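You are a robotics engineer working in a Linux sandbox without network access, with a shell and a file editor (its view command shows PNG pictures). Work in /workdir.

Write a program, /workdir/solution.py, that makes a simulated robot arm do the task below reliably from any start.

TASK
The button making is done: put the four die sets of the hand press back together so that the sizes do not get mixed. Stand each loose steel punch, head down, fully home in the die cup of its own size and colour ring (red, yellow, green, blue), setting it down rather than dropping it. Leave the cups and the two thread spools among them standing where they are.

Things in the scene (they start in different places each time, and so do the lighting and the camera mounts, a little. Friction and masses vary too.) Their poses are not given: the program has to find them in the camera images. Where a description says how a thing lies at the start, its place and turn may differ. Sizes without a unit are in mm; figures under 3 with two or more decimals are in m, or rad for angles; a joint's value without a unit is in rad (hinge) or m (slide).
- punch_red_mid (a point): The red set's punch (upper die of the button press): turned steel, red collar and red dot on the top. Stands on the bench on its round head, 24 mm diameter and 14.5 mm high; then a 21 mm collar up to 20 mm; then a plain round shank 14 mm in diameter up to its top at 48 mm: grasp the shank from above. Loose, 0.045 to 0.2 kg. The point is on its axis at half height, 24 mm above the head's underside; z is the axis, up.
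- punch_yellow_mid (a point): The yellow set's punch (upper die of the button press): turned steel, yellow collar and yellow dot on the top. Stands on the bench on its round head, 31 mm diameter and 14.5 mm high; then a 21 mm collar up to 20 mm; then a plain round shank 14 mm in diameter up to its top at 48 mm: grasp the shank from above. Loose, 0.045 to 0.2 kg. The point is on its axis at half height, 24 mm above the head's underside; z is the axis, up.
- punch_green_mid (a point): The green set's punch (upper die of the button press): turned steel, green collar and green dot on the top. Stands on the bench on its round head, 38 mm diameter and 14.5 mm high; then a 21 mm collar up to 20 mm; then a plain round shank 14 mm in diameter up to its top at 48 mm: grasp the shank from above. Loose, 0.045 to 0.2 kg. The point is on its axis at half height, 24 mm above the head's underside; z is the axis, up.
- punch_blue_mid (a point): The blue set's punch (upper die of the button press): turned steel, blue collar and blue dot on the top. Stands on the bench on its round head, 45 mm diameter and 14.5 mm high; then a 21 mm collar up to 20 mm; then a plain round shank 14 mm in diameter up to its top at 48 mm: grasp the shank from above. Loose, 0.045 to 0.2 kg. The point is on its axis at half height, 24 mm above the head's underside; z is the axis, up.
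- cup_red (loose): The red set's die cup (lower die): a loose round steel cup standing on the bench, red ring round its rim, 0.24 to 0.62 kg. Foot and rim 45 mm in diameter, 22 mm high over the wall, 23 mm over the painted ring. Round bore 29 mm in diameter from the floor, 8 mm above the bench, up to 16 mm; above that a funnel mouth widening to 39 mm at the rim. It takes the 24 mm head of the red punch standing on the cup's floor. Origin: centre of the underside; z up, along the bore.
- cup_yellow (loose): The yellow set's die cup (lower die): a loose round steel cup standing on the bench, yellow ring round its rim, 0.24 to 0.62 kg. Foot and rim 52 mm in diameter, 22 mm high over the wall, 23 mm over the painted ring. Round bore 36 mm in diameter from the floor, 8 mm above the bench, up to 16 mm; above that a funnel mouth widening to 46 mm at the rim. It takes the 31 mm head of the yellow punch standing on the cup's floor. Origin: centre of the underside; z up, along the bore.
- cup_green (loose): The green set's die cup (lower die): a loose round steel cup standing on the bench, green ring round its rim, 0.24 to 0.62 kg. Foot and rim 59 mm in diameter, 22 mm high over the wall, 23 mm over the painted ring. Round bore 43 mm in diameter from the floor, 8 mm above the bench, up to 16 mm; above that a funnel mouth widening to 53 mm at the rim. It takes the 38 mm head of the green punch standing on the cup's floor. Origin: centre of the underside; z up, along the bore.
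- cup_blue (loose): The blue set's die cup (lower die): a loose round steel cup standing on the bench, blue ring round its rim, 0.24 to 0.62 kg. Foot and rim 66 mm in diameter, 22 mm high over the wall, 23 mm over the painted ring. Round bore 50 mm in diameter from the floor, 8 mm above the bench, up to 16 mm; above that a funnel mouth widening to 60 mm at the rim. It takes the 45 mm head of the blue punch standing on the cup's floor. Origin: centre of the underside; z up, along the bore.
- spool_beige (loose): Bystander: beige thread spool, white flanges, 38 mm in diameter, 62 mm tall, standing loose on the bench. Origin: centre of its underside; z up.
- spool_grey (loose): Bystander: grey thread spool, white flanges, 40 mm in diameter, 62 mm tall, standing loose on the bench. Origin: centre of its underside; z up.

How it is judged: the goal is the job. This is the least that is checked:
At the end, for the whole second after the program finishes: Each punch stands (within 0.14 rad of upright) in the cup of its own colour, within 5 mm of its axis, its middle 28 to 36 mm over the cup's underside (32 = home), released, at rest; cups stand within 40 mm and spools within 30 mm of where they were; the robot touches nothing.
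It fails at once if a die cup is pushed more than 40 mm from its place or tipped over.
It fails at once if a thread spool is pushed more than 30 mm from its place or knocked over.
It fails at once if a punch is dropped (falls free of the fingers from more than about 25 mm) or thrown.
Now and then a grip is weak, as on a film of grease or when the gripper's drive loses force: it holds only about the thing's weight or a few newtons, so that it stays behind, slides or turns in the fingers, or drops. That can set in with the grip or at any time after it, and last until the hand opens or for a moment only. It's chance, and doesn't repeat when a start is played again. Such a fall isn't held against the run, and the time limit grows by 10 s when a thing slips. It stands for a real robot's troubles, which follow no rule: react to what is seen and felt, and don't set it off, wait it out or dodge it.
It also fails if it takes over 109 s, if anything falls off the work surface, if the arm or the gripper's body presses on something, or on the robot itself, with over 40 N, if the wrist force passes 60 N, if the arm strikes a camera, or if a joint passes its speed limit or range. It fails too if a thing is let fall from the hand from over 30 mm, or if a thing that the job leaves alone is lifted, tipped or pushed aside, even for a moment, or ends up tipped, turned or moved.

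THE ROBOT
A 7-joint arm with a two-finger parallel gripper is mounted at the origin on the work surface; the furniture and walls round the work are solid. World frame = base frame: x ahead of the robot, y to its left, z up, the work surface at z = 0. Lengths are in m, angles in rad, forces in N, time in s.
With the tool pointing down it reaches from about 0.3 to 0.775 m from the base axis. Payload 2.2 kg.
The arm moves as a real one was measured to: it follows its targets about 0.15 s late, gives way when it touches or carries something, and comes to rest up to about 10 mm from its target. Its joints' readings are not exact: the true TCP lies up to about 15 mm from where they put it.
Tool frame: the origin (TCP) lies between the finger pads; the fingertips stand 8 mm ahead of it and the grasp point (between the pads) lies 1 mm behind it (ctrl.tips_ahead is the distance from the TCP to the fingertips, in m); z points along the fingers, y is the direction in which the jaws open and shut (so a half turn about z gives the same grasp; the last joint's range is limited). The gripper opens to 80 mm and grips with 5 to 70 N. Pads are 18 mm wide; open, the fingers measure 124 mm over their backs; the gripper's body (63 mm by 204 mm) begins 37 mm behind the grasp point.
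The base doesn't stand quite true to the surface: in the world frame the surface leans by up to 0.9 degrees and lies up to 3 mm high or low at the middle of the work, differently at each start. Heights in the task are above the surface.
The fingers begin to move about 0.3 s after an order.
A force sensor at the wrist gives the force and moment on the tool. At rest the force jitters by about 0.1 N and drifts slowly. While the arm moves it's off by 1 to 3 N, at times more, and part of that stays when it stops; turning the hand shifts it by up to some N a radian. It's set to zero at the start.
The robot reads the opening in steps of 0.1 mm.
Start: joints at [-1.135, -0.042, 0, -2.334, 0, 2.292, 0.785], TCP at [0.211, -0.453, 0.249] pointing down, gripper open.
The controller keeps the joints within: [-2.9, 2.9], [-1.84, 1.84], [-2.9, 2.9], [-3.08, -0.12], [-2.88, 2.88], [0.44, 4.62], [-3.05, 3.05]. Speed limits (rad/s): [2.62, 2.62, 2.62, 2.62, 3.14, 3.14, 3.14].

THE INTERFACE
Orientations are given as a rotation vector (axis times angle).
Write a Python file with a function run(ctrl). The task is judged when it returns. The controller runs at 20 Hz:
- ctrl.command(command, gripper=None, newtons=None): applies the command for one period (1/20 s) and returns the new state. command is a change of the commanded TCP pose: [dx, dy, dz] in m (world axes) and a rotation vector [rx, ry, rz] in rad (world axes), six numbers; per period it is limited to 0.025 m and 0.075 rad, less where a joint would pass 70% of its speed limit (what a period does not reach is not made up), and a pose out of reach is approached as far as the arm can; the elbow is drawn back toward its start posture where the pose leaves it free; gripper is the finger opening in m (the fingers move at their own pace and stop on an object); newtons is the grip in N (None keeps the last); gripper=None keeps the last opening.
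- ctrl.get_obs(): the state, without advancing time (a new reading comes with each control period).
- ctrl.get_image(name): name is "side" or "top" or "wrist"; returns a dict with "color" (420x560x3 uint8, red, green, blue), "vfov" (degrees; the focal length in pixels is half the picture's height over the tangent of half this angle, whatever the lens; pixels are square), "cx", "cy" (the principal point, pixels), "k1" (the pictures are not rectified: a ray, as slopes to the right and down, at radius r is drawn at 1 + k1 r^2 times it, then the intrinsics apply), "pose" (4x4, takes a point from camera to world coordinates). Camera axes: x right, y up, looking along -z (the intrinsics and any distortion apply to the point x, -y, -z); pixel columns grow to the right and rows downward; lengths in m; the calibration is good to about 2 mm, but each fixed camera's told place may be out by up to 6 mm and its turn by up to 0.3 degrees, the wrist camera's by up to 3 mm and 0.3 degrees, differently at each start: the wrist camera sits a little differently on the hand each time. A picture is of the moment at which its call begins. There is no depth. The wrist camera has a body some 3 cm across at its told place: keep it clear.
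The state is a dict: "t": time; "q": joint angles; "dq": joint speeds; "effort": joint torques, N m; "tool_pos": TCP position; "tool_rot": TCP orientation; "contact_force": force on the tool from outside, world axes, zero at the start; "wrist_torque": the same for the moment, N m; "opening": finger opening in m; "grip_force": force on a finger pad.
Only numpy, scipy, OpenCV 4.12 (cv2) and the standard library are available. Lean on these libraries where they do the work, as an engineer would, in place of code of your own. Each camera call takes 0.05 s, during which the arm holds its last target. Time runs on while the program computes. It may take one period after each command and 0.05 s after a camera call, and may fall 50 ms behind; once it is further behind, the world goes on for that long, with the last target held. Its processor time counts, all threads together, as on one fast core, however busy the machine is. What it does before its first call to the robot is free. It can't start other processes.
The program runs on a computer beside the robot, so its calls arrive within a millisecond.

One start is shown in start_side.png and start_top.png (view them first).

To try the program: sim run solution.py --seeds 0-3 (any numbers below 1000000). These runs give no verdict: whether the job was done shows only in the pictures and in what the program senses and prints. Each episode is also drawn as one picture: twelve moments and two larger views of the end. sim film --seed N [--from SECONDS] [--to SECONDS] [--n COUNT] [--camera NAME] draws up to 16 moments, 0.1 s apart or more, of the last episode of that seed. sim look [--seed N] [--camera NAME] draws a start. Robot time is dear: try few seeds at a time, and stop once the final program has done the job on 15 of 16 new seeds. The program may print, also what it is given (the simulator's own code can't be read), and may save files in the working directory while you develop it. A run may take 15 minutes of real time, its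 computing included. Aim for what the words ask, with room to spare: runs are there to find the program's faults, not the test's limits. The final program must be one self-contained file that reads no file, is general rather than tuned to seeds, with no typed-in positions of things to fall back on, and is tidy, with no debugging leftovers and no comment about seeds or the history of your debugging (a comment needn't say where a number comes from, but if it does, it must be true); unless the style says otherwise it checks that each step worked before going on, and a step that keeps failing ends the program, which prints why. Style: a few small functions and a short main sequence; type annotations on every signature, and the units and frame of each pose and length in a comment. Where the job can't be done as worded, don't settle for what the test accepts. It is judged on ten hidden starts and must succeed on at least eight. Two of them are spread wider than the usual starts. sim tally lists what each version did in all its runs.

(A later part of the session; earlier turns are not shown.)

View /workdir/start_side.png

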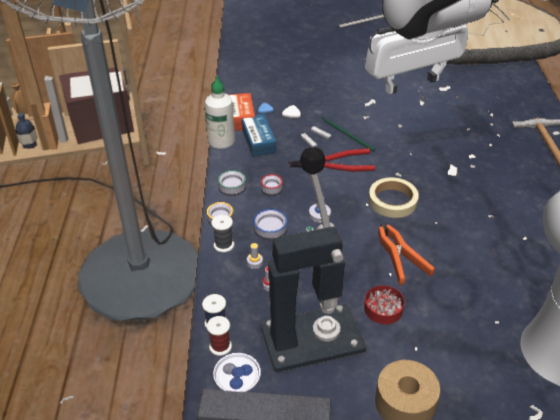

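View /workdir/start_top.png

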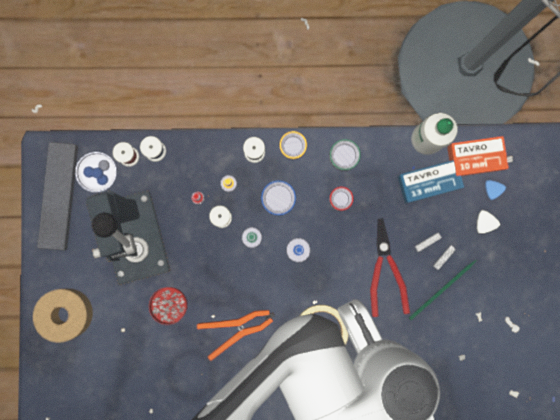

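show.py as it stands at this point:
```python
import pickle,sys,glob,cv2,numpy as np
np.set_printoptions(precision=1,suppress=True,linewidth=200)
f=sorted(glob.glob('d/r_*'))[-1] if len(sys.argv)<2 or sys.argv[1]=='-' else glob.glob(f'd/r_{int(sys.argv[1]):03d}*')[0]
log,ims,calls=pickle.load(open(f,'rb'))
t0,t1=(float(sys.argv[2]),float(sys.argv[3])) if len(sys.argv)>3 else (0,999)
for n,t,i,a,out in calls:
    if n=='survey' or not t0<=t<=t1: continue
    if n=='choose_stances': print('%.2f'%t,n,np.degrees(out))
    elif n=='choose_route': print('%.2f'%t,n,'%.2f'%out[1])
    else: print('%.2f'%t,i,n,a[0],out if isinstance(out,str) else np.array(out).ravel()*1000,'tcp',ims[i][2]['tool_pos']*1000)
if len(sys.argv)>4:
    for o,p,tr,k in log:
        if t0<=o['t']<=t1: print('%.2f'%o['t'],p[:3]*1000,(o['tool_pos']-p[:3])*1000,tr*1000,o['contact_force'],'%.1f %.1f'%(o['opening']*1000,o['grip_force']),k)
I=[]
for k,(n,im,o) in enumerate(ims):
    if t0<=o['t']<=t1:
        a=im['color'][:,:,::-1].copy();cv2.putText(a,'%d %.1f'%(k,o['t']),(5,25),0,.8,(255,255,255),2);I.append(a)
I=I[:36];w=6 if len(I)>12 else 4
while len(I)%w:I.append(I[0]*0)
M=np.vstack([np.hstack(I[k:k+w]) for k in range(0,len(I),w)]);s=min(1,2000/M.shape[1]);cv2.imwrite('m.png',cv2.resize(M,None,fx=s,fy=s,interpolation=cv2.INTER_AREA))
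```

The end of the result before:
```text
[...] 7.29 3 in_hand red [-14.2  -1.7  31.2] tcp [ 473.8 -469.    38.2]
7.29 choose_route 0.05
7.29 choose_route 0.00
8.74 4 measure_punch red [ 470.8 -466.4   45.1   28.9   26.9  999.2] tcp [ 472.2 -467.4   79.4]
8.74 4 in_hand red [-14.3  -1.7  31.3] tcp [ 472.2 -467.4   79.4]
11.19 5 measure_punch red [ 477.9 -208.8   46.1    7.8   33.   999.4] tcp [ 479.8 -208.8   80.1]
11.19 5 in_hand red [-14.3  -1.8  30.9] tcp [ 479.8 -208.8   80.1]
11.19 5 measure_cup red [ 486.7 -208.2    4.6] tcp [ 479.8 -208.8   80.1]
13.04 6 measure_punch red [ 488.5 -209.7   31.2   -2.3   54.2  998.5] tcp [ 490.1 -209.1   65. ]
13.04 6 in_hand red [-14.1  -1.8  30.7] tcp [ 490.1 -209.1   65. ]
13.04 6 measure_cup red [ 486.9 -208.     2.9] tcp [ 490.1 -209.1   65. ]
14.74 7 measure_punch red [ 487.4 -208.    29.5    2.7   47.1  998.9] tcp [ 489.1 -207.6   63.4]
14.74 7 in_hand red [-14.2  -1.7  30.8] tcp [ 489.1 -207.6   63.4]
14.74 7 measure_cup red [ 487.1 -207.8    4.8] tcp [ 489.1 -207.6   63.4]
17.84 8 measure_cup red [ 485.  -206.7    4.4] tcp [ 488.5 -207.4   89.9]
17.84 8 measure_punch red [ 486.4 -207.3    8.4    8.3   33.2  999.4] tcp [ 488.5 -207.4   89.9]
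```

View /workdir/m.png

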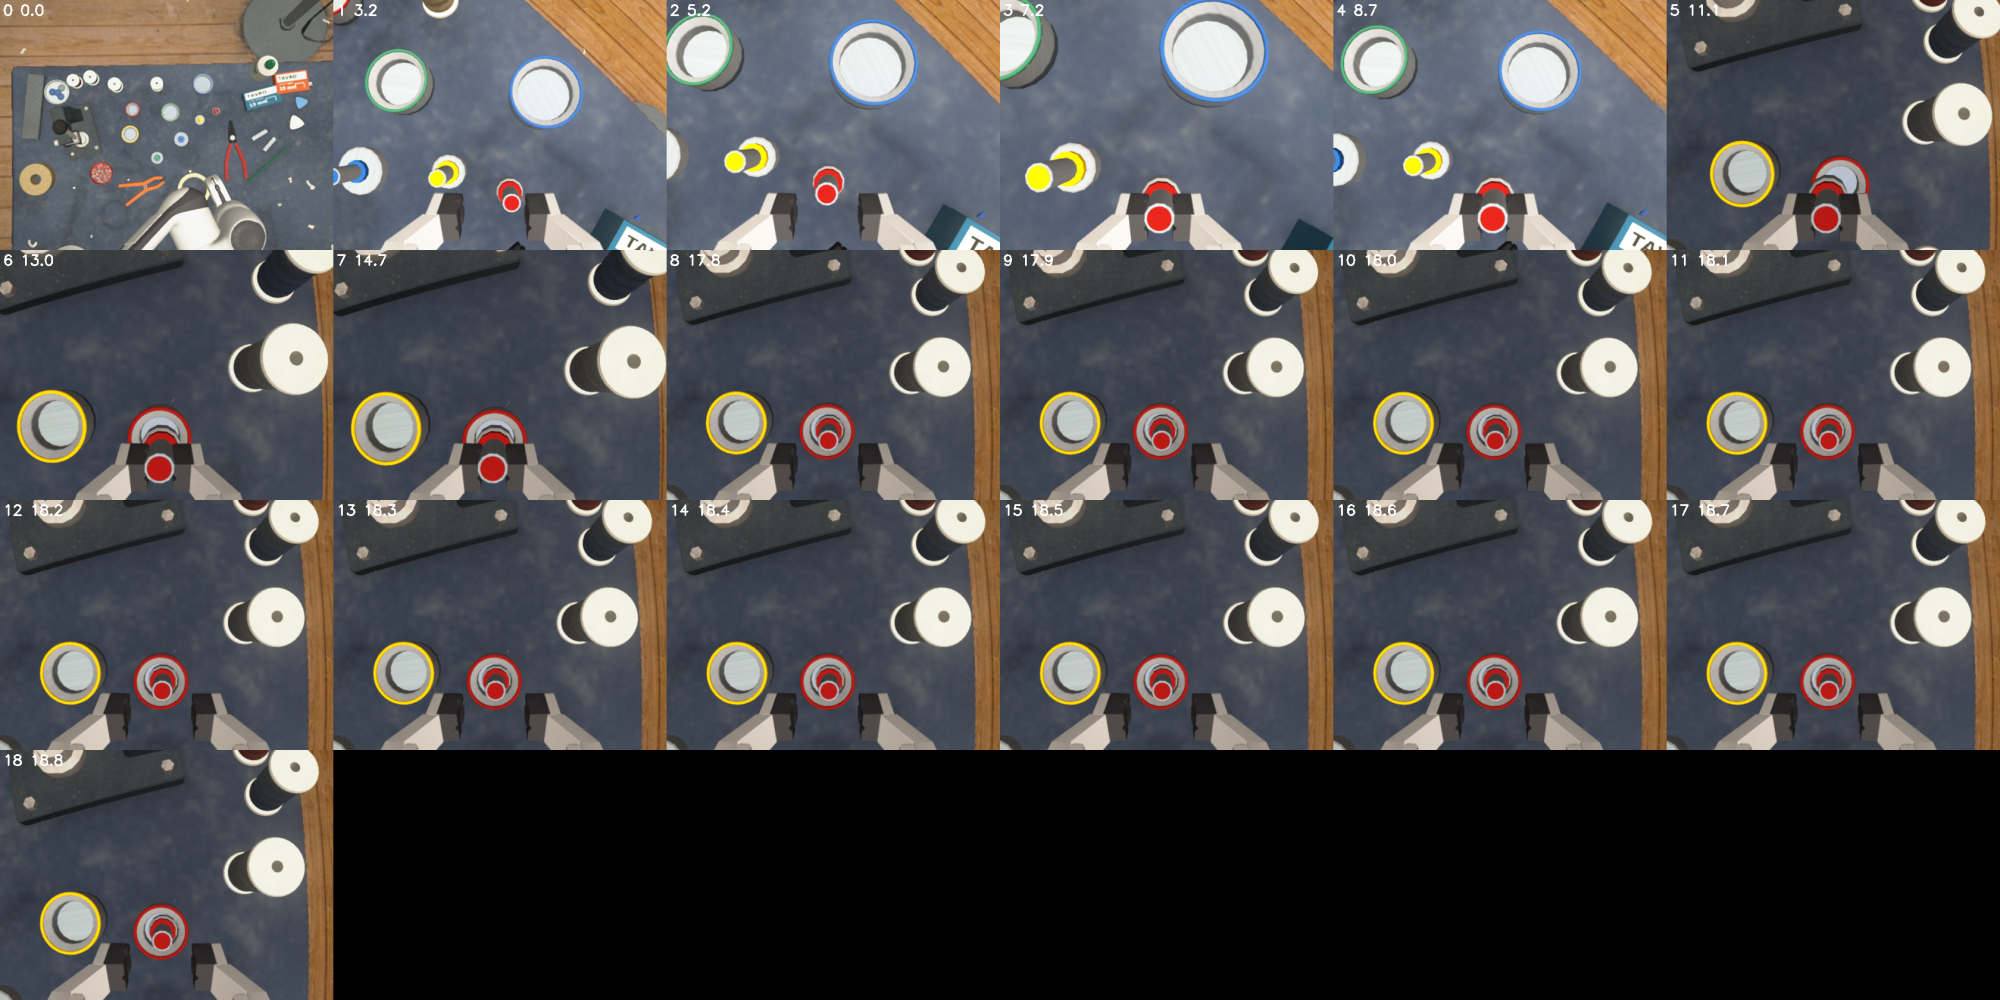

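```bash
cd /workdir; python3 show.py - 2.5 7.3 1 | tail -n +5;  python3 show.py - 11.1 17.8 1 | tail -n +10
```

```text
7.29 choose_route 0.05
7.29 choose_route 0.00
2.54 [ 458.4 -452.   108.2] [-17.6   5.2   9.1] [ 0.1 -0.1 -0.1 -1.4 -0.7  1.2] [-0.3  1.4  0.2] 34.0 0.0 {}
2.59 [ 462.  -451.9  106.1] [-15.9   5.    8.5] [ 0.1 -0.1 -0.1 -1.4 -0.7  1.2] [0.3 2.  0.1] 34.0 0.0 {}
2.64 [ 465.2 -451.9  104.3] [-14.1   4.9   7.9] [ 0.1 -0.1 -0.1 -1.4 -0.7  1.2] [0.9 1.1 0.7] 34.0 0.0 {}
2.69 [ 467.9 -451.9  102.8] [-12.1   4.8   7.1] [ 0.1 -0.1 -0.1 -1.4 -0.7  1.2] [0.2 0.2 0.7] 34.0 0.0 {}
2.74 [ 470.  -451.9  101.6] [-10.3   4.5   6.2] [ 0.1 -0.1 -0.1 -1.4 -0.7  1.2] [-0.4  0.3  1.7] 34.0 0.0 {}
2.79 [ 471.6 -451.9  100.7] [-8.5  4.2  5.2] [ 0.1 -0.1 -0.1 -1.4 -0.7  1.2] [-0.1  0.8  1.3] 34.0 0.0 {}
2.84 [ 472.6 -451.9  100.2] [-6.6  3.7  4.1] [ 0.4 -0.6 -0.3  1.1 -1.5  7.3] [0.6 0.6 0.1] 34.0 0.0 {}
2.89 [ 472.9 -451.9  100. ] [-4.7  3.2  2.9] [ 0.6 -1.1 -0.5  3.5 -2.1 13.3] [-0.2  1.2  0.2] 34.0 0.0 {}
2.94 [ 472.9 -451.9  100. ] [-3.1  2.6  1.8] [ 0.9 -1.5 -0.7  5.8 -2.4 18.9] [-0.5  0.5  0.5] 34.0 0.0 {}
2.99 [ 472.9 -451.9  100. ] [-1.9  2.   1. ] [ 1.1 -1.9 -0.8  7.9 -2.6 23.9] [-0.5  0.8 -0.2] 34.0 0.0 {}
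3.04 [ 472.9 -451.9  100. ] [-1.   1.2  0.6] [ 1.3 -2.1 -0.9  9.7 -2.6 28.1] [-0.3  0.1 -0.3] 34.0 0.0 {}
3.09 [ 472.9 -451.9  100. ] [-0.2  0.7  0.5] [ 1.4 -2.3 -1.  11.1 -2.3 31.3] [-0.2  0.9 -0.4] 34.0 0.0 {}
3.14 [ 472.9 -451.9  100. ] [0.4 0.2 0.5] [ 1.5 -2.4 -1.1 12.2 -1.8 33.4] [-0.1  0.7  0.2] 34.0 0.0 {}
3.19 [ 472.9 -451.9  100. ] [ 0.9 -0.   0.7] [ 1.4 -2.4 -1.1 13.  -1.1 34.6] [ 0.2  0.7 -0.3] 34.0 0.0 {}
3.24 [ 472.9 -451.9  100. ] [ 1.2 -0.2  0.8] [ 1.3 -2.4 -1.2 13.5 -0.2 35. ] [-0.   1.1 -0.1] 34.0 0.0 {}
3.34 [ 472.8 -452.5   98.9] [1.6 0.4 1.9] [ 1.1 -2.4 -1.3 13.7  0.7 34.8] [-0.3  0.9 -0. ] 34.0 0.0 {}
3.39 [ 472.8 -454.2   96.1] [1.8 2.1 4.7] [ 0.9 -2.3 -1.4 13.5  1.7 33.9] [-0.2  0.8  0.2] 34.0 0.0 {}
3.44 [ 472.6 -456.7   92.1] [1.8 4.5 8.5] [ 0.7 -2.3 -1.5 13.3  2.8 32.8] [0.  1.1 0.9] 34.0 0.0 {}
3.49 [ 472.5 -459.6   87.2] [ 1.6  6.9 12.5] [ 0.5 -2.3 -1.6 12.9  3.8 31.6] [0.1 1.  0.4] 34.0 0.0 {}
3.54 [ 472.3 -462.6   82.1] [ 0.9  8.9 15.8] [ 0.3 -2.3 -1.7 12.5  4.8 30.3] [-0.8  1.2  0.2] 34.0 0.0 {}
3.59 [ 472.2 -465.5   77.3] [-0.2 10.1 17.6] [ 0.3 -2.3 -1.7 12.5  4.8 30.3] [-0.1  1.3 -0.3] 34.0 0.0 {}
3.64 [ 472.1 -468.    73.2] [-1.6 10.3 17.5] [ 0.3 -2.3 -1.7 12.5  4.8 30.3] [ 0.6  0.9 -0.8] 34.0 0.0 {}
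3.69 [ 472.  -469.7   70.4] [-2.9  9.4 15.4] [ 0.3 -2.3 -1.7 12.5  4.8 30.3] [-1.2  0.6 -0.5] 34.0 0.0 {}
3.74 [ 472.  -470.3   69.4] [-3.9  7.4 11.1] [ 0.8 -2.6 -2.2 11.3  5.3 29.4] [0.5 0.9 0.1] 34.0 0.0 {}
3.79 [ 472.  -470.3   69.4] [-4.3  4.9  6.1] [ 1.3 -2.9 -2.6  9.9  5.6 28.6] [ 0.3  0.8 -0.2] 34.0 0.0 {}
3.84 [ 472.  -470.3   69.4] [-4.   2.9  1.9] [ 1.9 -3.2 -2.9  8.3  6.  27.8] [-0.7  0.9 -1. ] 34.0 0.0 {}
3.89 [ 472.  -470.3   69.4] [-3.1  1.5 -1. ] [ 2.4 -3.5 -3.   6.4  6.5 27.1] [-0.9  0.2 -0.8] 34.0 0.0 {}
3.94 [ 472.  -470.3   69.4] [-1.6  0.6 -2.5] [ 2.8 -3.7 -2.9  4.4  7.1 26.4] [-0.9  0.3 -1.8] 34.0 0.0 {}
3.99 [ 472.  -470.3   69.4] [-0.1  0.  -2.8] [ 3.  -3.8 -2.6  2.5  7.8 25.7] [-0.9  0.8 -0.4] 34.0 0.0 {}
4.04 [ 472.  -470.3   69.4] [ 1.4 -0.3 -2.3] [ 3.  -3.8 -2.2  0.7  8.7 25. ] [-0.2  1.3 -0.1] 34.0 0.0 {}
4.09 [ 472.  -470.3   69.4] [ 2.7 -0.6 -1.6] [ 2.8 -3.8 -1.9 -0.8  9.7 24. ] [ 0.1  1.  -0.1] 34.0 0.0 {}
4.14 [ 472.  -470.3   69.4] [ 3.6 -0.8 -1.1] [ 2.5 -3.7 -1.7 -1.9 10.7 22.8] [0.4 1.1 0.5] 34.0 0.0 {}
4.19 [ 472.  -470.3   69.4] [ 4.1 -1.  -0.9] [ 2.  -3.6 -1.5 -2.7 11.7 21.5] [-0.1  0.7  0.3] 34.0 0.0 {}
4.24 [ 472.  -470.3   69.4] [ 4.1 -1.2 -1. ] [ 1.5 -3.4 -1.4 -3.3 12.7 20.1] [0.1 0.9 0.1] 34.0 0.0 {}
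4.29 [ 472.  -470.3   69.4] [ 3.8 -1.3 -1.3] [ 0.9 -3.3 -1.3 -3.8 13.6 18.6] [0.  1.1 0.2] 34.0 0.0 {}
4.34 [ 472.  -470.3   69.4] [ 3.3 -1.6 -1.7] [ 0.4 -3.1 -1.1 -4.2 14.3 17.1] [-0.1  0.8  0.4] 34.0 0.0 {}
4.39 [ 472.  -470.3   69.4] [ 2.8 -2.  -1.9] [ 0.  -2.9 -0.9 -4.5 14.8 15.6] [-0.4  0.9  0.5] 34.0 0.0 {}
4.44 [ 472.  -470.3   69.4] [ 2.4 -2.2 -2.1] [-0.3 -2.6 -0.7 -4.8 15.2 14.2] [-0.3  0.6  0.3] 34.0 0.0 {}
4.49 [ 472.  -470.3   69.4] [ 2.1 -2.5 -2.3] [-0.7 -2.4 -0.4 -4.9 15.4 12.9] [-0.3  1.1  0.2] 34.0 0.0 {}
4.54 [ 472.  -470.3   69.4] [ 1.9 -2.6 -2.5] [-0.9 -2.  -0.1 -5.1 15.6 11.6] [-0.2  0.8  0.1] 34.0 0.0 {}
4.59 [ 472.  -470.3   69.4] [ 1.8 -2.7 -2.6] [-1.2 -1.7  0.2 -5.2 15.7 10.3] [-0.2  0.7  0.1] 34.0 0.0 {}
4.64 [ 472.  -470.3   69.4] [ 1.7 -2.6 -2.7] [-1.4 -1.3  0.6 -5.3 15.8  9. ] [-0.1  0.7  0.1] 34.0 0.0 {}
4.69 [ 472.  -470.3   69.4] [ 1.8 -2.6 -2.7] [-1.6 -1.   0.9 -5.4 15.7  7.7] [-0.1  0.6 -0. ] 34.0 0.0 {}
4.74 [ 472.  -470.3   69.4] [ 1.8 -2.5 -2.8] [-1.9 -0.7  1.3 -5.4 15.7  6.3] [0.1 0.8 0.1] 34.0 0.0 {}
4.79 [ 472.  -470.3   69.4] [ 1.8 -2.4 -2.9] [-2.1 -0.3  1.6 -5.4 15.6  5. ] [-0.3  0.9  0.2] 34.0 0.0 {}
4.84 [ 472.  -470.3   69.4] [ 1.9 -2.4 -2.9] [-2.3 -0.   2.  -5.5 15.5  3.6] [-0.1  0.9  0. ] 34.0 0.0 {}
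4.89 [ 472.  -470.3   69.4] [ 1.9 -2.4 -2.8] [-2.6  0.3  2.4 -5.4 15.3  2.1] [-0.1  1.  -0. ] 34.0 0.0 {}
4.94 [ 472.  -470.3   69.4] [ 1.9 -2.5 -2.6] [-2.8  0.6  2.8 -5.4 15.2  0.7] [0.  0.9 0.1] 34.0 0.0 {}
4.99 [ 472.  -470.3   69.4] [ 1.8 -2.5 -2.4] [-3.1  0.9  3.1 -5.3 15.  -0.8] [-0.3  0.5  0.3] 34.0 0.0 {}
5.04 [ 472.  -470.3   69.4] [ 1.6 -2.4 -2.1] [-3.3  1.3  3.4 -5.1 14.8 -2.2] [-0.4  0.9  0.3] 34.0 0.0 {}
5.09 [ 472.  -470.3   69.4] [ 1.3 -2.3 -1.7] [-3.5  1.6  3.7 -4.8 14.5 -3.7] [-0.3  0.9  0.3] 34.0 0.0 {}
5.14 [ 472.  -470.3   69.4] [ 1.  -2.  -1.4] [-3.7  1.9  3.9 -4.5 14.2 -5.3] [0.  0.6 0.5] 34.0 0.0 {}
5.19 [ 472.  -470.3   69.4] [ 0.6 -1.7 -1.1] [-3.8  2.1  4.1 -4.2 13.7 -6.8] [-0.1  0.8  0.7] 34.0 0.0 {}
5.24 [ 472.  -470.3   69.4] [ 0.2 -1.4 -0.8] [-3.9  2.3  4.2 -3.9 13.2 -8.4] [-0.1  1.4 -0.1] 34.0 0.0 {}
5.34 [ 472.  -470.2   68.5] [-0.5 -0.7  0.6] [ -3.9   2.5   4.3  -3.6  12.6 -10. ] [-0.3  0.8  0.2] 34.0 0.0 {}
5.39 [ 472.1 -470.    66.2] [-0.8 -0.6  3. ] [ -3.9   2.6   4.4  -3.3  11.9 -11.6] [-0.4  0.8  0. ] 34.0 0.0 {}
5.44 [ 472.1 -469.7   62.8] [-1.1 -0.6  6.4] [ -3.8   2.7   4.4  -3.1  11.1 -13.2] [0.1 0.7 0.5] 34.0 0.0 {}
5.49 [ 472.3 -469.4   58.7] [-1.6 -0.3 10. ] [ -3.6   2.7   4.4  -2.9  10.3 -14.7] [0.3 0.6 0.5] 34.0 0.0 {}
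5.54 [ 472.4 -469.    54.2] [-2.4  0.3 13.3] [ -3.5   2.6   4.4  -3.    9.5 -16.1] [0.7 0.6 1. ] 34.0 0.0 {}
5.59 [ 472.5 -468.6   49.7] [-3.6  1.3 16.2] [ -3.2   2.4   4.2  -3.5   8.4 -17.3] [0.3 1.2 0.2] 34.0 0.0 {}
5.64 [ 472.6 -468.3   45.6] [-4.8  2.4 18.1] [ -2.8   2.1   3.8  -4.3   6.9 -18.5] [0.4 1.1 0.2] 34.0 0.0 {}
5.69 [ 472.7 -468.    42.2] [-5.7  3.4 18.7] [ -2.2   1.7   3.2  -5.4   5.2 -19.5] [-0.7  0.7  0.1] 34.0 0.0 {}
5.74 [ 472.8 -467.8   39.8] [-6.1  4.1 17.5] [ -1.5   1.1   2.3  -6.6   3.2 -20.2] [-0.7  1.7  0.4] 34.0 0.0 {}
5.79 [ 472.8 -467.7   39. ] [-6.1  4.7 14.3] [ -0.8   0.4   1.3  -7.8   1.1 -20.6] [-0.4  1.3 -0.2] 34.0 0.0 {}
5.84 [ 472.8 -467.7   39. ] [-5.8  5.1 10. ] [  0.   -0.2   0.3  -8.9  -1.1 -20.6] [0.2 0.9 0.1] 34.0 0.0 {}
5.89 [ 472.8 -467.7   39. ] [-5.5  5.5  6.1] [  0.8  -0.9  -0.6  -9.9  -3.3 -20.3] [-0.4  1.1 -1. ] 34.0 0.0 {}
5.94 [ 472.8 -467.7   39. ] [-5.3  5.6  2.9] [  1.5  -1.7  -1.3 -10.7  -5.4 -19.5] [-0.6  1.2 -0.8] 34.0 0.0 {}
5.99 [ 472.8 -467.7   39. ] [-4.8  5.3  1. ] [  2.2  -2.4  -1.7 -11.3  -7.4 -18.4] [-1.2  0.6 -0.4] 34.0 0.0 {}
6.04 [ 472.8 -467.7   39. ] [-4.3  4.5  0.2] [  2.8  -3.1  -1.8 -11.7  -9.2 -17.1] [-0.2  0.6  0. ] 34.0 0.0 {}
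6.09 [ 472.8 -467.7   39. ] [-3.6  3.6  0.2] [  3.3  -3.7  -1.8 -11.9 -10.9 -15.5] [-0.   1.2  0. ] 34.0 0.0 {}
6.14 [ 472.8 -467.7   39. ] [-2.9  2.5  0.7] [  3.8  -4.1  -1.8 -11.9 -12.4 -13.8] [-0.   1.3  0.3] 34.0 0.0 {}
6.19 [ 472.8 -467.7   39. ] [-2.3  1.4  1.3] [  4.2  -4.5  -1.9 -11.7 -13.6 -12. ] [-0.2  1.4  0.2] 34.0 0.0 {}
6.24 [ 472.8 -467.7   39. ] [-1.7  0.5  1.8] [  4.5  -4.6  -2.1 -11.3 -14.7 -10.1] [-0.3  1.1  0.6] 34.0 0.0 {}
6.29 [ 472.8 -467.7   39. ] [-1.2 -0.2  2. ] [  4.7  -4.7  -2.3 -10.7 -15.6  -8.2] [-0.   0.8  0.2] 34.0 0.0 {}
6.34 [ 472.8 -467.7   39. ] [-0.8 -0.6  1.9] [  4.9  -4.7  -2.6 -10.  -16.2  -6.3] [-0.7  1.  -0. ] 34.0 0.0 {}
6.39 [ 472.8 -467.7   39. ] [-0.5 -0.8  1.6] [  5.   -4.6  -2.8  -9.2 -16.7  -4.6] [-0.4  1.   0.2] 34.0 0.0 {}
6.44 [ 472.8 -467.7   39. ] [-0.3 -0.9  1.2] [  5.   -4.5  -3.   -8.3 -17.1  -3.1] [-0.1  1.   0.2] 34.0 0.0 {}
6.49 [ 472.8 -467.7   39. ] [-0.1 -1.   0.6] [  5.1  -4.3  -3.2  -7.4 -17.4  -1.8] [-0.1  0.7 -0.2] 34.0 0.0 {}
6.54 [ 472.8 -467.7   39. ] [ 0.1 -1.   0.1] [  5.1  -4.2  -3.2  -6.5 -17.7  -0.6] [-0.3  1.1  0.1] 34.0 0.0 {}
6.59 [ 472.8 -467.7   39. ] [ 0.2 -1.  -0.4] [  5.1  -4.1  -3.3  -5.6 -17.8   0.3] [-0.2  0.9  0. ] 34.0 0.0 {}
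6.64 [ 472.8 -467.7   39. ] [ 0.4 -1.1 -0.7] [  5.   -4.   -3.2  -4.7 -17.8   1.2] [-0.2  0.8  0.2] 34.0 0.0 {'gripper': 0.0, 'newtons': 40.0}
6.69 [ 472.8 -467.7   39. ] [ 0.5 -1.2 -0.9] [  5.   -4.   -3.2  -4.7 -17.8   1.2] [-0.3  0.8  0.5] 34.0 0.0 {'gripper': 0.0, 'newtons': 40.0}
6.74 [ 472.8 -467.7   39. ] [ 0.5 -1.3 -1. ] [  5.   -4.   -3.2  -4.7 -17.8   1.2] [-0.2  0.7  0.3] 34.0 0.0 {'gripper': 0.0, 'newtons': 40.0}
6.79 [ 472.8 -467.7   39. ] [ 0.6 -1.3 -1. ] [  5.   -4.   -3.2  -4.7 -17.8   1.2] [-0.1  0.9  0.1] 34.0 0.0 {'gripper': 0.0, 'newtons': 40.0}
6.84 [ 472.8 -467.7   39. ] [ 0.7 -1.4 -0.9] [  5.   -4.   -3.2  -4.7 -17.8   1.2] [-0.3  1.  -0. ] 34.0 0.0 {'gripper': 0.0, 'newtons': 40.0}
6.89 [ 472.8 -467.7   39. ] [ 0.8 -1.4 -0.8] [  5.   -4.   -3.2  -4.7 -17.8   1.2] [-0.2  0.8  0.2] 34.0 0.0 {'gripper': 0.0, 'newtons': 40.0}
6.94 [ 472.8 -467.7   39. ] [ 0.8 -1.4 -0.8] [  5.   -4.   -3.2  -4.7 -17.8   1.2] [-0.1  1.1  0.2] 31.8 0.0 {'gripper': 0.0, 'newtons': 40.0}
6.99 [ 472.8 -467.7   39. ] [ 0.9 -1.4 -0.8] [  5.   -4.   -3.2  -4.7 -17.8   1.2] [-0.1  1.   0.1] 27.8 0.0 {'gripper': 0.0, 'newtons': 40.0}
7.04 [ 472.8 -467.7   39. ] [ 0.9 -1.4 -0.8] [  5.   -4.   -3.2  -4.7 -17.8   1.2] [-0.   1.   0.2] 23.2 0.0 {'gripper': 0.0, 'newtons': 40.0}
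7.09 [ 472.8 -467.7   39. ] [ 0.9 -1.3 -0.8] [  5.   -4.   -3.2  -4.7 -17.8   1.2] [-0.   0.9  0.2] 18.3 0.0 {'gripper': 0.0, 'newtons': 40.0}
7.14 [ 472.8 -467.7   39. ] [ 1.  -1.3 -0.8] [  5.   -4.   -3.2  -4.7 -17.8   1.2] [-0.   0.9  0.2] 13.4 24.6 {'gripper': 0.0, 'newtons': 40.0}
7.19 [ 472.8 -467.7   39. ] [ 1.  -1.3 -0.8] [  5.   -4.   -3.2  -4.7 -17.8   1.2] [-0.5  0.9  0.2] 13.1 40.0 {'gripper': 0.0, 'newtons': 40.0}
7.24 [ 472.8 -467.7   39. ] [ 1.  -1.3 -0.8] [  5.   -4.   -3.2  -4.7 -17.8   1.2] [-0.1  0.9 -0. ] 13.1 40.0 {'gripper': 0.0, 'newtons': 40.0}
11.14 [ 482.3 -208.7   79. ] [-2.5 -0.2  1.1] [ -4.6  -2.    3.3 -30.3  -5.2  24.8] [-0.4  0.8 -0.6] 13.1 40.0 {}
11.24 [ 482.8 -208.6   78.1] [-2.2 -0.1  1.4] [ -4.3  -2.    3.1 -32.2  -5.8  24.4] [-0.4  1.1 -0.2] 13.1 40.0 {}
11.29 [ 483.9 -208.5   75.8] [-3.   0.1  3.4] [ -4.1  -2.    3.1 -33.4  -6.2  23.6] [-0.4  1.  -0.2] 13.1 40.0 {}
11.34 [ 485.5 -208.4   72.8] [-4.1  0.1  6.1] [ -3.9  -2.    3.  -34.4  -6.6  22.7] [-0.5  1.3 -0.2] 13.1 40.0 {}
11.39 [ 487.  -208.3   69.9] [-5.2  0.1  8.7] [ -3.8  -2.    3.  -35.   -6.9  21.6] [-0.   0.6 -0.6] 13.1 40.0 {}
11.44 [ 488.1 -208.2   67.6] [-6.1 -0.  10.4] [ -3.6  -2.1   3.  -35.2  -7.1  20.5] [-0.5  0.2 -0.4] 13.1 40.0 {}
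11.49 [ 488.6 -208.2   66.7] [-6.3  0.  10.7] [ -3.4  -2.1   2.7 -35.   -7.3  19.3] [-0.4  0.5 -0.4] 13.1 40.0 {}
11.54 [ 488.6 -208.2   66.7] [-6.   0.3  9.7] [ -3.   -2.2   2.1 -34.4  -7.4  18. ] [-1.   0.4  0.2] 13.1 40.0 {}
11.59 [ 488.6 -208.2   66.7] [-5.6  0.5  8.5] [ -2.4  -2.2   1.3 -33.2  -7.4  16.6] [-1.   0.9 -0.2] 13.1 40.0 {}
11.64 [ 488.6 -208.2   66.7] [-5.4  0.8  7.2] [ -1.7  -2.3   0.3 -31.7  -7.4  15.1] [-0.5  0.5 -0.2] 13.1 40.0 {}
11.69 [ 488.6 -208.2   66.7] [-5.3  1.   5.9] [ -1.   -2.4  -0.7 -29.9  -7.4  13.5] [-0.7  0.9 -0.8] 13.1 40.0 {}
11.74 [ 488.6 -208.2   66.7] [-5.4  1.   4.6] [ -0.3  -2.5  -1.4 -28.   -7.5  11.9] [-0.1  0.5 -0.1] 13.1 40.0 {}
11.79 [ 488.6 -208.2   66.7] [-5.5  0.9  3.5] [  0.4  -2.7  -2.  -25.8  -7.7  10.3] [-0.2  1.1 -0.5] 13.1 40.0 {}
11.84 [ 488.6 -208.2   66.7] [-5.6  0.7  2.6] [  1.1  -2.8  -2.5 -23.6  -7.9   8.8] [-0.7  0.6  0.2] 13.1 40.0 {}
11.89 [ 488.6 -208.2   66.7] [-5.4  0.4  1.9] [  1.8  -2.9  -2.8 -21.2  -8.3   7.3] [-0.6  1.1 -0. ] 13.1 40.0 {}
11.94 [ 488.6 -208.2   66.7] [-4.9 -0.1  1.4] [  2.5  -2.9  -3.1 -18.9  -8.7   5.9] [-0.3  0.6 -0.2] 13.1 40.0 {}
11.99 [ 488.6 -208.2   66.7] [-4.3 -0.5  1. ] [  3.2  -2.9  -3.3 -16.5  -9.    4.5] [-0.   0.2 -0.3] 13.1 40.0 {}
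12.04 [ 488.6 -208.2   66.7] [-3.6 -1.   0.6] [  3.7  -2.8  -3.4 -14.1  -9.4   3.2] [ 0.1  0.8 -0.3] 13.1 40.0 {}
12.09 [ 488.6 -208.2   66.7] [-2.8 -1.3  0.2] [  4.2  -2.7  -3.5 -11.7  -9.7   1.9] [ 0.   0.8 -0.7] 13.1 40.0 {}
12.14 [ 488.6 -208.2   66.7] [-2.1 -1.6 -0.2] [ 4.5 -2.5 -3.5 -9.3 -9.9  0.6] [-0.3  1.1 -0.5] 13.1 40.0 {}
12.19 [ 488.6 -208.2   66.7] [-1.4 -1.7 -0.5] [  4.8  -2.3  -3.5  -6.9 -10.1  -0.6] [-0.7  1.1  0.1] 13.1 40.0 {}
12.24 [ 488.6 -208.2   66.7] [-0.8 -1.6 -0.8] [  5.   -2.1  -3.4  -4.6 -10.2  -1.6] [-0.5  1.   0.1] 13.1 40.0 {}
12.29 [ 488.6 -208.2   66.7] [-0.2 -1.5 -1. ] [  5.1  -1.9  -3.3  -2.5 -10.3  -2.4] [-0.2  0.8 -0.1] 13.1 40.0 {}
12.34 [ 488.6 -208.2   66.7] [ 0.2 -1.4 -1.2] [  5.1  -1.7  -3.2  -0.5 -10.3  -2.9] [-0.1  0.5 -0.4] 13.1 40.0 {}
12.39 [ 488.6 -208.2   66.7] [ 0.6 -1.3 -1.3] [  5.1  -1.5  -3.    1.3 -10.2  -3.2] [-0.1  0.6 -0.3] 13.1 40.0 {}
12.44 [ 488.6 -208.2   66.7] [ 0.9 -1.2 -1.3] [  5.   -1.4  -2.9   2.9 -10.1  -3.2] [-0.3  0.6 -0.1] 13.1 40.0 {}
12.49 [ 488.6 -208.2   66.7] [ 1.1 -1.1 -1.3] [  4.9  -1.2  -2.7   4.4 -10.   -2.8] [-0.6  0.8  0.1] 13.1 40.0 {}
12.54 [ 488.6 -208.2   66.7] [ 1.2 -1.1 -1.3] [ 4.8 -1.  -2.5  5.8 -9.8 -2.3] [-0.7  0.9  0. ] 13.1 40.0 {}
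12.59 [ 488.6 -208.2   66.7] [ 1.3 -1.  -1.3] [ 4.6 -0.9 -2.4  7.1 -9.6 -1.7] [-0.4  1.3 -0.1] 13.1 40.0 {}
12.64 [ 488.6 -208.2   66.7] [ 1.4 -1.  -1.3] [ 4.4 -0.8 -2.2  8.3 -9.2 -0.9] [-0.6  0.9 -0. ] 13.1 40.0 {}
12.69 [ 488.6 -208.2   66.7] [ 1.4 -1.  -1.3] [ 4.3 -0.7 -2.   9.4 -8.8 -0. ] [-0.7  1.   0.3] 13.1 40.0 {}
12.74 [ 488.6 -208.2   66.7] [ 1.4 -0.9 -1.4] [ 4.1 -0.5 -1.9 10.4 -8.4  0.8] [-0.7  0.7  0.2] 13.1 40.0 {}
12.79 [ 488.6 -208.2   66.7] [ 1.4 -0.9 -1.5] [ 3.9 -0.4 -1.7 11.3 -7.9  1.7] [-0.7  0.9  0. ] 13.1 40.0 {}
12.84 [ 488.6 -208.2   66.7] [ 1.4 -0.9 -1.5] [ 3.7 -0.3 -1.5 12.2 -7.3  2.5] [-0.4  1.  -0.1] 13.1 40.0 {}
12.89 [ 488.6 -208.2   66.7] [ 1.4 -0.9 -1.6] [ 3.5 -0.2 -1.3 13.  -6.6  3.3] [-0.4  0.9 -0.1] 13.1 40.0 {}
12.94 [ 488.6 -208.2   66.7] [ 1.4 -0.9 -1.6] [ 3.3 -0.  -1.1 13.8 -5.9  4.1] [-0.4  0.9 -0. ] 13.1 40.0 {}
12.99 [ 488.6 -208.2   66.7] [ 1.5 -0.9 -1.7] [ 3.2  0.1 -0.9 14.7 -5.2  4.8] [-0.3  0.8 -0. ] 13.1 40.0 {}
13.09 [ 488.6 -208.    66.2] [ 1.6 -1.1 -1.3] [ 3.   0.2 -0.6 15.5 -4.4  5.4] [-0.4  1.1 -0.2] 13.1 40.0 {}
13.14 [ 488.5 -207.6   65.2] [ 1.7 -1.4 -0.4] [ 2.8  0.3 -0.4 16.3 -3.6  6. ] [-0.5  1.   0.2] 13.1 40.0 {}
13.19 [ 488.4 -207.4   64.7] [ 1.7 -1.6  0. ] [ 2.6  0.4 -0.2 17.1 -2.7  6.5] [-0.6  0.9 -0.2] 13.1 40.0 {}
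13.24 [ 488.4 -207.4   64.7] [ 1.7 -1.4 -0.1] [ 2.4  0.5  0.1 17.9 -1.9  7. ] [-0.3  0.8 -0. ] 13.1 40.0 {}
13.29 [ 488.4 -207.4   64.7] [ 1.6 -1.2 -0.2] [ 2.2  0.6  0.3 18.7 -1.   7.4] [-0.4  1.2 -0.1] 13.1 40.0 {}
13.34 [ 488.4 -207.4   64.7] [ 1.4 -0.9 -0.3] [ 2.   0.7  0.4 19.4 -0.3  7.7] [-0.1  0.9 -0.3] 13.1 40.0 {}
13.39 [ 488.4 -207.4   64.7] [ 1.2 -0.6 -0.4] [ 1.8  0.9  0.4 20.   0.3  8. ] [-0.5  1.1 -0.4] 13.1 40.0 {}
13.44 [ 488.4 -207.4   64.7] [ 1.  -0.5 -0.6] [ 1.6  0.9  0.5 20.5  0.9  8.2] [-0.7  0.5 -0.2] 13.1 40.0 {}
13.49 [ 488.4 -207.4   64.7] [ 0.8 -0.3 -0.7] [ 1.5  1.   0.5 20.9  1.3  8.4] [-0.6  0.8 -0.2] 13.1 40.0 {}
13.54 [ 488.4 -207.4   64.7] [ 0.6 -0.3 -0.8] [ 1.4  1.   0.6 21.3  1.7  8.5] [-0.5  0.9 -0.1] 13.1 40.0 {}
13.59 [ 488.4 -207.4   64.7] [ 0.4 -0.2 -0.9] [ 1.3  1.1  0.7 21.6  1.9  8.6] [-0.4  0.6 -0.2] 13.1 40.0 {}
13.64 [ 488.4 -207.4   64.7] [ 0.3 -0.1 -1. ] [ 1.2  1.1  0.9 21.7  2.1  8.7] [-0.3  0.9 -0.4] 13.1 40.0 {}
13.69 [ 488.4 -207.4   64.7] [ 0.2 -0.1 -1.1] [ 1.2  1.1  1.  21.9  2.3  8.7] [-0.3  0.8 -0.3] 13.1 40.0 {}
13.74 [ 488.4 -207.4   64.7] [ 0.1 -0.1 -1.1] [ 1.2  1.1  1.1 22.   2.4  8.7] [-0.2  0.7 -0.1] 13.1 40.0 {}
13.79 [ 488.4 -207.4   64.7] [ 0.1 -0.1 -1.1] [ 1.2  1.2  1.3 22.   2.4  8.8] [-0.3  0.9 -0.4] 13.1 40.0 {}
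13.84 [ 488.4 -207.4   64.7] [ 0.2 -0.1 -1. ] [ 1.1  1.2  1.4 22.   2.4  8.8] [-0.3  0.8 -0.6] 13.1 40.0 {}
13.89 [ 488.4 -207.4   64.7] [ 0.3 -0.1 -1. ] [ 1.1  1.2  1.5 21.9  2.5  8.8] [-0.3  0.8 -0.5] 13.1 40.0 {}
13.94 [ 488.4 -207.4   64.7] [ 0.3 -0.1 -1. ] [ 1.1  1.2  1.7 21.8  2.5  8.8] [-0.4  0.9 -0.4] 13.1 40.0 {}
13.99 [ 488.4 -207.4   64.7] [ 0.4 -0.1 -1. ] [ 1.   1.2  1.8 21.7  2.4  8.8] [-0.2  0.9 -0.3] 13.1 40.0 {}
14.04 [ 488.4 -207.4   64.7] [ 0.4 -0.1 -1. ] [ 1.   1.2  1.9 21.6  2.4  8.8] [-0.3  0.8 -0.2] 13.1 40.0 {}
14.09 [ 488.4 -207.4   64.7] [ 0.5 -0.1 -1. ] [ 0.9  1.2  2.1 21.5  2.4  8.7] [-0.4  0.9 -0.1] 13.1 40.0 {}
14.14 [ 488.4 -207.4   64.7] [ 0.5 -0.1 -1. ] [ 0.9  1.2  2.2 21.3  2.4  8.7] [-0.5  0.9 -0.3] 13.1 40.0 {}
14.19 [ 488.4 -207.4   64.7] [ 0.5 -0.1 -1. ] [ 0.8  1.2  2.3 21.2  2.3  8.7] [-0.3  0.8 -0.1] 13.1 40.0 {}
14.24 [ 488.4 -207.4   64.7] [ 0.5 -0.1 -1. ] [ 0.7  1.3  2.4 21.   2.3  8.7] [-0.4  1.  -0.2] 13.1 40.0 {}
14.29 [ 488.4 -207.4   64.7] [ 0.6 -0.1 -1.1] [ 0.7  1.3  2.6 20.8  2.2  8.7] [-0.3  1.2 -0.1] 13.1 40.0 {}
14.34 [ 488.4 -207.4   64.7] [ 0.6 -0.1 -1.1] [ 0.6  1.3  2.7 20.6  2.2  8.7] [-0.5  1.  -0.2] 13.1 40.0 {}
14.39 [ 488.4 -207.4   64.7] [ 0.6 -0.1 -1.1] [ 0.5  1.3  2.9 20.5  2.2  8.7] [-0.3  0.9 -0.4] 13.1 40.0 {}
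14.44 [ 488.4 -207.4   64.7] [ 0.6 -0.2 -1.2] [ 0.4  1.3  3.  20.3  2.1  8.7] [-0.5  0.9 -0.6] 13.1 40.0 {}
14.49 [ 488.4 -207.4   64.7] [ 0.6 -0.2 -1.2] [ 0.4  1.3  3.2 20.1  2.1  8.7] [-0.4  0.9 -0.2] 13.1 40.0 {}
14.54 [ 488.4 -207.4   64.7] [ 0.6 -0.2 -1.2] [ 0.3  1.4  3.3 19.9  2.   8.7] [-0.4  1.  -0.2] 13.1 40.0 {}
14.59 [ 488.4 -207.4   64.7] [ 0.6 -0.2 -1.3] [ 0.2  1.4  3.5 19.7  2.   8.7] [-0.4  0.9 -0.4] 13.1 40.0 {}
14.64 [ 488.4 -207.4   64.7] [ 0.7 -0.2 -1.3] [ 0.1  1.4  3.6 19.5  2.   8.6] [-0.5  1.  -0.2] 13.1 40.0 {}
14.69 [ 488.4 -207.4   64.7] [ 0.7 -0.2 -1.3] [ 0.   1.4  3.8 19.3  1.9  8.6] [-0.4  0.8 -0.5] 13.1 40.0 {}
14.79 [ 488.8 -207.4   63.4] [ 0.3 -0.2 -0.1] [-0.1  1.5  4.  19.1  1.9  8.6] [-0.3  0.8 -0.3] 13.1 40.0 {}
14.84 [ 488.8 -207.4   62.2] [ 0.3 -0.2  1.1] [-0.1  1.5  4.2 18.9  1.8  8.6] [-0.4  0.9 -0.1] 13.1 40.0 {}
14.89 [ 488.8 -207.4   60.9] [ 0.3 -0.2  2.3] [-0.2  1.5  4.3 18.7  1.8  8.6] [-0.3  0.9 -0.5] 13.1 40.0 {}
14.94 [ 488.8 -207.4   59.7] [ 0.3 -0.2  3.5] [-0.3  1.5  4.5 18.5  1.8  8.6] [-0.6  0.9 -0.4] 13.1 40.0 {}
14.99 [ 488.8 -207.4   58.4] [ 0.3 -0.2  4.6] [-0.4  1.5  4.6 18.4  1.7  8.6] [-0.4  1.  -0.2] 13.1 40.0 {}
15.04 [ 488.8 -207.4   57.2] [ 0.2 -0.2  5.8] [-0.4  1.6  4.4 18.2  1.6  8.5] [-0.3  0.8 -0.3] 13.1 40.0 {}
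15.09 [ 488.8 -207.4   55.9] [ 0.1 -0.3  6.9] [-0.4  1.6  4.2 18.1  1.5  8.4] [-0.4  0.7 -0.1] 13.1 40.0 {}
15.14 [ 488.8 -207.4   54.7] [ 0.  -0.3  8. ] [-0.4  1.6  3.8 18.   1.4  8.3] [-0.4  0.6 -0. ] 13.1 40.0 {}
15.19 [ 488.8 -207.4   53.4] [-0.2 -0.2  8.8] [-0.4  1.7  3.2 18.   1.3  8.2] [-0.6  0.5 -0.5] 13.1 40.0 {}
15.24 [ 488.8 -207.4   52.2] [-0.5 -0.   9.2] [-0.4  1.7  2.6 17.9  1.1  8. ] [-0.2  0.7 -0.2] 13.1 40.0 {}
15.29 [ 488.8 -207.4   50.9] [-1.   0.4  9.3] [-0.4  1.7  1.8 17.7  0.7  7.7] [-0.7  1.  -0.4] 13.1 40.0 {}
15.34 [ 488.8 -207.4   49.7] [-1.7  0.8  9. ] [-0.2  1.7  1.1 17.3  0.2  7.4] [-0.3  0.3 -0.7] 13.1 40.0 {}
15.39 [ 488.8 -207.4   48.4] [-2.5  1.4  8.4] [ 0.   1.5  0.5 16.7 -0.6  7. ] [0.1 0.5 0.3] 13.1 40.0 {}
15.44 [ 488.8 -207.4   47.2] [-3.3  1.9  7.7] [ 0.3  1.4 -0.2 15.8 -1.7  6.4] [-0.4  0.4  0.3] 13.1 40.0 {}
15.49 [ 488.8 -207.4   45.9] [-3.9  2.2  7.3] [ 0.8  1.1 -0.7 14.5 -3.   5.8] [0.3 0.1 0.9] 13.1 40.0 {}
15.54 [ 488.8 -207.4   44.7] [-3.9  2.2  7.5] [ 1.3  0.8 -1.1 13.  -4.6  5.1] [0.1 0.2 1.2] 13.1 40.0 {}
15.59 [ 488.8 -207.4   43.4] [-3.8  2.   7.9] [ 1.8  0.5 -1.6 11.3 -6.2  4.4] [0.  0.2 0.8] 13.1 40.0 {}
15.64 [ 488.8 -207.4   42.2] [-3.7  1.9  7.9] [ 2.3  0.3 -2.2  9.5 -7.7  3.7] [-0.2 -0.1  1.2] 13.1 40.0 {}
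15.69 [ 488.8 -207.4   40.9] [-3.3  1.6  7.7] [ 2.8  0.  -2.7  7.6 -9.3  3. ] [-0.   0.5 -0.5] 13.1 40.0 {}
15.74 [ 488.8 -207.4   39.7] [-3.2  1.5  7.1] [  3.2  -0.2  -3.2   5.9 -10.6   2.4] [-0.3  1.2 -0.6] 13.1 40.0 {}
15.79 [ 488.8 -207.4   38.4] [-3.1  1.6  6.2] [  3.6  -0.4  -3.6   4.3 -11.9   1.9] [-0.2  1.  -0.6] 13.1 40.0 {}
15.84 [ 488.8 -207.4   37.2] [-2.2  1.5  7. ] [  4.   -0.6  -4.    2.8 -13.1   1.4] [-0.1  0.3  0.4] 13.1 40.0 {}
15.89 [ 488.8 -207.4   35.9] [-1.6  1.3  8.2] [  4.3  -0.8  -4.4   1.4 -14.    1. ] [-1.3  0.7  5.4] 13.1 40.0 {}
15.94 [ 488.8 -207.4   43.1] [-1.3  1.3  1. ] [  4.5  -0.9  -5.    0.1 -14.8   0.6] [-1.7  0.7  8.1] 13.1 40.0 {'gripper': 0.034, 'newtons': 40.0}
15.99 [ 488.8 -207.4   43.1] [-1.1  1.3  1. ] [  4.5  -0.9  -5.    0.1 -14.8   0.6] [-1.9  0.9  6.5] 13.1 40.0 {'gripper': 0.034, 'newtons': 40.0}
16.04 [ 488.8 -207.4   43.1] [-0.8  1.1  1.1] [  4.5  -0.9  -5.    0.1 -14.8   0.6] [-0.9  0.8  1.8] 13.1 40.0 {'gripper': 0.034, 'newtons': 40.0}
16.09 [ 488.8 -207.4   43.1] [-0.5  1.1  1.1] [  4.5  -0.9  -5.    0.1 -14.8   0.6] [-1.3  0.7  2.3] 13.1 40.0 {'gripper': 0.034, 'newtons': 40.0}
16.14 [ 488.8 -207.4   43.1] [-0.4  1.1  1.1] [  4.5  -0.9  -5.    0.1 -14.8   0.6] [-1.3  0.8  2.8] 13.1 40.0 {'gripper': 0.034, 'newtons': 40.0}
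16.19 [ 488.8 -207.4   43.1] [-0.4  1.1  1.1] [  4.5  -0.9  -5.    0.1 -14.8   0.6] [-1.2  0.8  3.4] 13.1 40.0 {'gripper': 0.034, 'newtons': 40.0}
16.24 [ 488.8 -207.4   43.1] [-0.3  1.   1. ] [  4.5  -0.9  -5.    0.1 -14.8   0.6] [-0.7  1.2  0.5] 15.2 0.0 {'gripper': 0.034, 'newtons': 40.0}
16.29 [ 488.8 -207.4   43.1] [-0.3  0.9  0.6] [  4.5  -0.9  -5.    0.1 -14.8   0.6] [-0.3  1.   0.5] 19.3 0.0 {'gripper': 0.034, 'newtons': 40.0}
16.34 [ 488.8 -207.4   43.1] [-0.4  0.9 -0. ] [  4.5  -0.9  -5.    0.1 -14.8   0.6] [-0.6  0.8  0.3] 23.9 0.0 {'gripper': 0.034, 'newtons': 40.0}
16.39 [ 488.8 -207.4   43.1] [-0.5  0.9 -0.7] [  4.5  -0.9  -5.    0.1 -14.8   0.6] [-0.4  0.9  0.2] 28.8 0.0 {'gripper': 0.034, 'newtons': 40.0}
16.44 [ 488.8 -207.4   43.1] [-0.5  1.  -1.1] [  4.5  -0.9  -5.    0.1 -14.8   0.6] [-0.5  0.8  0.1] 32.1 0.0 {'gripper': 0.034, 'newtons': 40.0}
16.49 [ 488.8 -207.4   44.4] [-0.6  1.  -2.7] [  4.5  -0.9  -5.    0.1 -14.8   0.6] [-0.7  0.8  0.2] 33.4 0.0 {}
16.54 [ 488.8 -207.4   48. ] [-0.5  1.  -6.3] [  4.6  -1.1  -4.8  -0.5 -15.2   0.4] [-0.8  0.7  0.2] 33.8 0.0 {}
16.59 [ 488.8 -207.4   53.2] [ -0.3   0.8 -11.4] [  4.6  -1.2  -4.6  -1.1 -15.5   0.3] [-0.8  1.  -0. ] 33.9 0.0 {}
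16.64 [ 488.8 -207.4   59.5] [  0.4   0.4 -17.2] [  4.7  -1.3  -4.4  -1.7 -15.8   0.1] [-0.4  0.8  0.1] 34.0 0.0 {}
16.69 [ 488.8 -207.4   66.4] [  1.7  -0.4 -23.2] [  4.7  -1.3  -4.4  -1.7 -15.8   0.1] [-0.   0.8 -0.2] 34.0 0.0 {}
16.74 [ 488.8 -207.4   73.3] [  3.5  -1.6 -28.2] [  4.7  -1.3  -4.4  -1.7 -15.8   0.1] [-0.4  1.8 -0.4] 34.0 0.0 {}
16.79 [ 488.8 -207.4   79.7] [  5.5  -3.1 -31.2] [  4.7  -1.3  -4.4  -1.7 -15.8   0.1] [-0.5  0.9 -0.9] 34.0 0.0 {}
16.84 [ 488.8 -207.4   84.9] [  7.3  -4.5 -31.5] [  4.7  -1.3  -4.4  -1.7 -15.8   0.1] [ 0.4  0.9 -1.8] 34.0 0.0 {}
16.89 [ 488.8 -207.4   88.4] [  8.7  -5.4 -28.7] [  4.7  -1.3  -4.4  -1.7 -15.8   0.1] [ 0.5  0.7 -0.2] 34.0 0.0 {}
16.94 [ 488.8 -207.4   89.8] [  9.9  -6.  -23. ] [  4.7  -1.3  -4.4  -1.7 -15.8   0.1] [0.3 0.6 1.7] 34.0 0.0 {}
16.99 [ 488.8 -207.4   89.8] [ 10.9  -6.3 -16.1] [  3.4  -0.5  -2.8   0.  -12.6  -0.5] [-0.9  0.8  2. ] 34.0 0.0 {}
17.04 [ 488.8 -207.4   89.8] [ 11.2  -6.3 -10.4] [ 2.   0.3 -1.3  1.8 -9.  -1.5] [0.1 0.3 1.2] 34.0 0.0 {}
17.09 [ 488.8 -207.4   89.8] [10.7 -5.7 -6.6] [ 0.5  1.1 -0.1  3.6 -5.2 -2.8] [-0.   0.6  1. ] 34.0 0.0 {}
17.14 [ 488.8 -207.4   89.8] [ 9.3 -4.7 -4.5] [-0.9  1.9  0.7  5.3 -1.5 -4.3] [-0.4  1.   0.7] 34.0 0.0 {}
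17.19 [ 488.8 -207.4   89.8] [ 7.6 -3.4 -3.9] [-2.1  2.5  1.3  6.8  2.  -6.1] [-0.3  1.6 -0.3] 34.0 0.0 {}
17.24 [ 488.8 -207.4   89.8] [ 5.7 -2.3 -3.9] [-3.1  2.9  1.8  8.   5.1 -7.9] [-0.3  0.6 -0.4] 34.0 0.0 {}
17.29 [ 488.8 -207.4   89.8] [ 4.  -1.4 -4.3] [-3.8  3.2  2.3  8.9  7.6 -9.7] [-0.2  0.5 -0.1] 34.0 0.0 {}
17.34 [ 488.8 -207.4   89.8] [ 2.6 -0.8 -4.6] [ -4.3   3.4   2.9   9.5   9.6 -11.4] [-0.6  0.4 -1.1] 34.0 0.0 {}
17.39 [ 488.8 -207.4   89.8] [ 1.5 -0.5 -4.7] [ -4.7   3.5   3.5   9.9  11.2 -13. ] [-0.5  0.3 -0.8] 34.0 0.0 {}
17.44 [ 488.8 -207.4   89.8] [ 0.8 -0.4 -4.5] [ -4.9   3.6   4.1  10.1  12.4 -14.3] [-0.5  0.7  0.1] 34.0 0.0 {}
17.49 [ 488.8 -207.4   89.8] [ 0.3 -0.3 -4. ] [ -5.    3.6   4.7  10.1  13.3 -15.5] [-0.1  0.6 -0.1] 34.0 0.0 {}
17.54 [ 488.8 -207.4   89.8] [ 0.  -0.4 -3.3] [ -5.    3.7   5.2  10.1  14.  -16.4] [-0.3  1.3  0.1] 34.0 0.0 {}
17.59 [ 488.8 -207.4   89.8] [-0.2 -0.4 -2.5] [ -5.    3.7   5.7   9.9  14.4 -17.1] [-0.4  1.1 -0.1] 34.0 0.0 {}
17.64 [ 488.8 -207.4   89.8] [-0.2 -0.3 -1.6] [ -5.    3.8   6.    9.7  14.7 -17.5] [-0.7  0.8 -0.1] 34.0 0.0 {}
17.69 [ 488.8 -207.4   89.8] [-0.3 -0.2 -0.9] [ -5.    3.8   6.2   9.6  14.9 -17.8] [-0.2  1.3  0.1] 34.0 0.0 {}
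17.74 [ 488.8 -207.4   89.8] [-0.3 -0.1 -0.3] [ -4.9   3.8   6.3   9.4  15.  -18. ] [-0.4  1.5  0.1] 34.0 0.0 {}
17.79 [ 488.8 -207.4   89.8] [-0.3  0.   0.2] [ -4.9   3.8   6.3   9.3  15.1 -18.1] [-0.3  0.9  0.1] 34.0 0.0 {}
```

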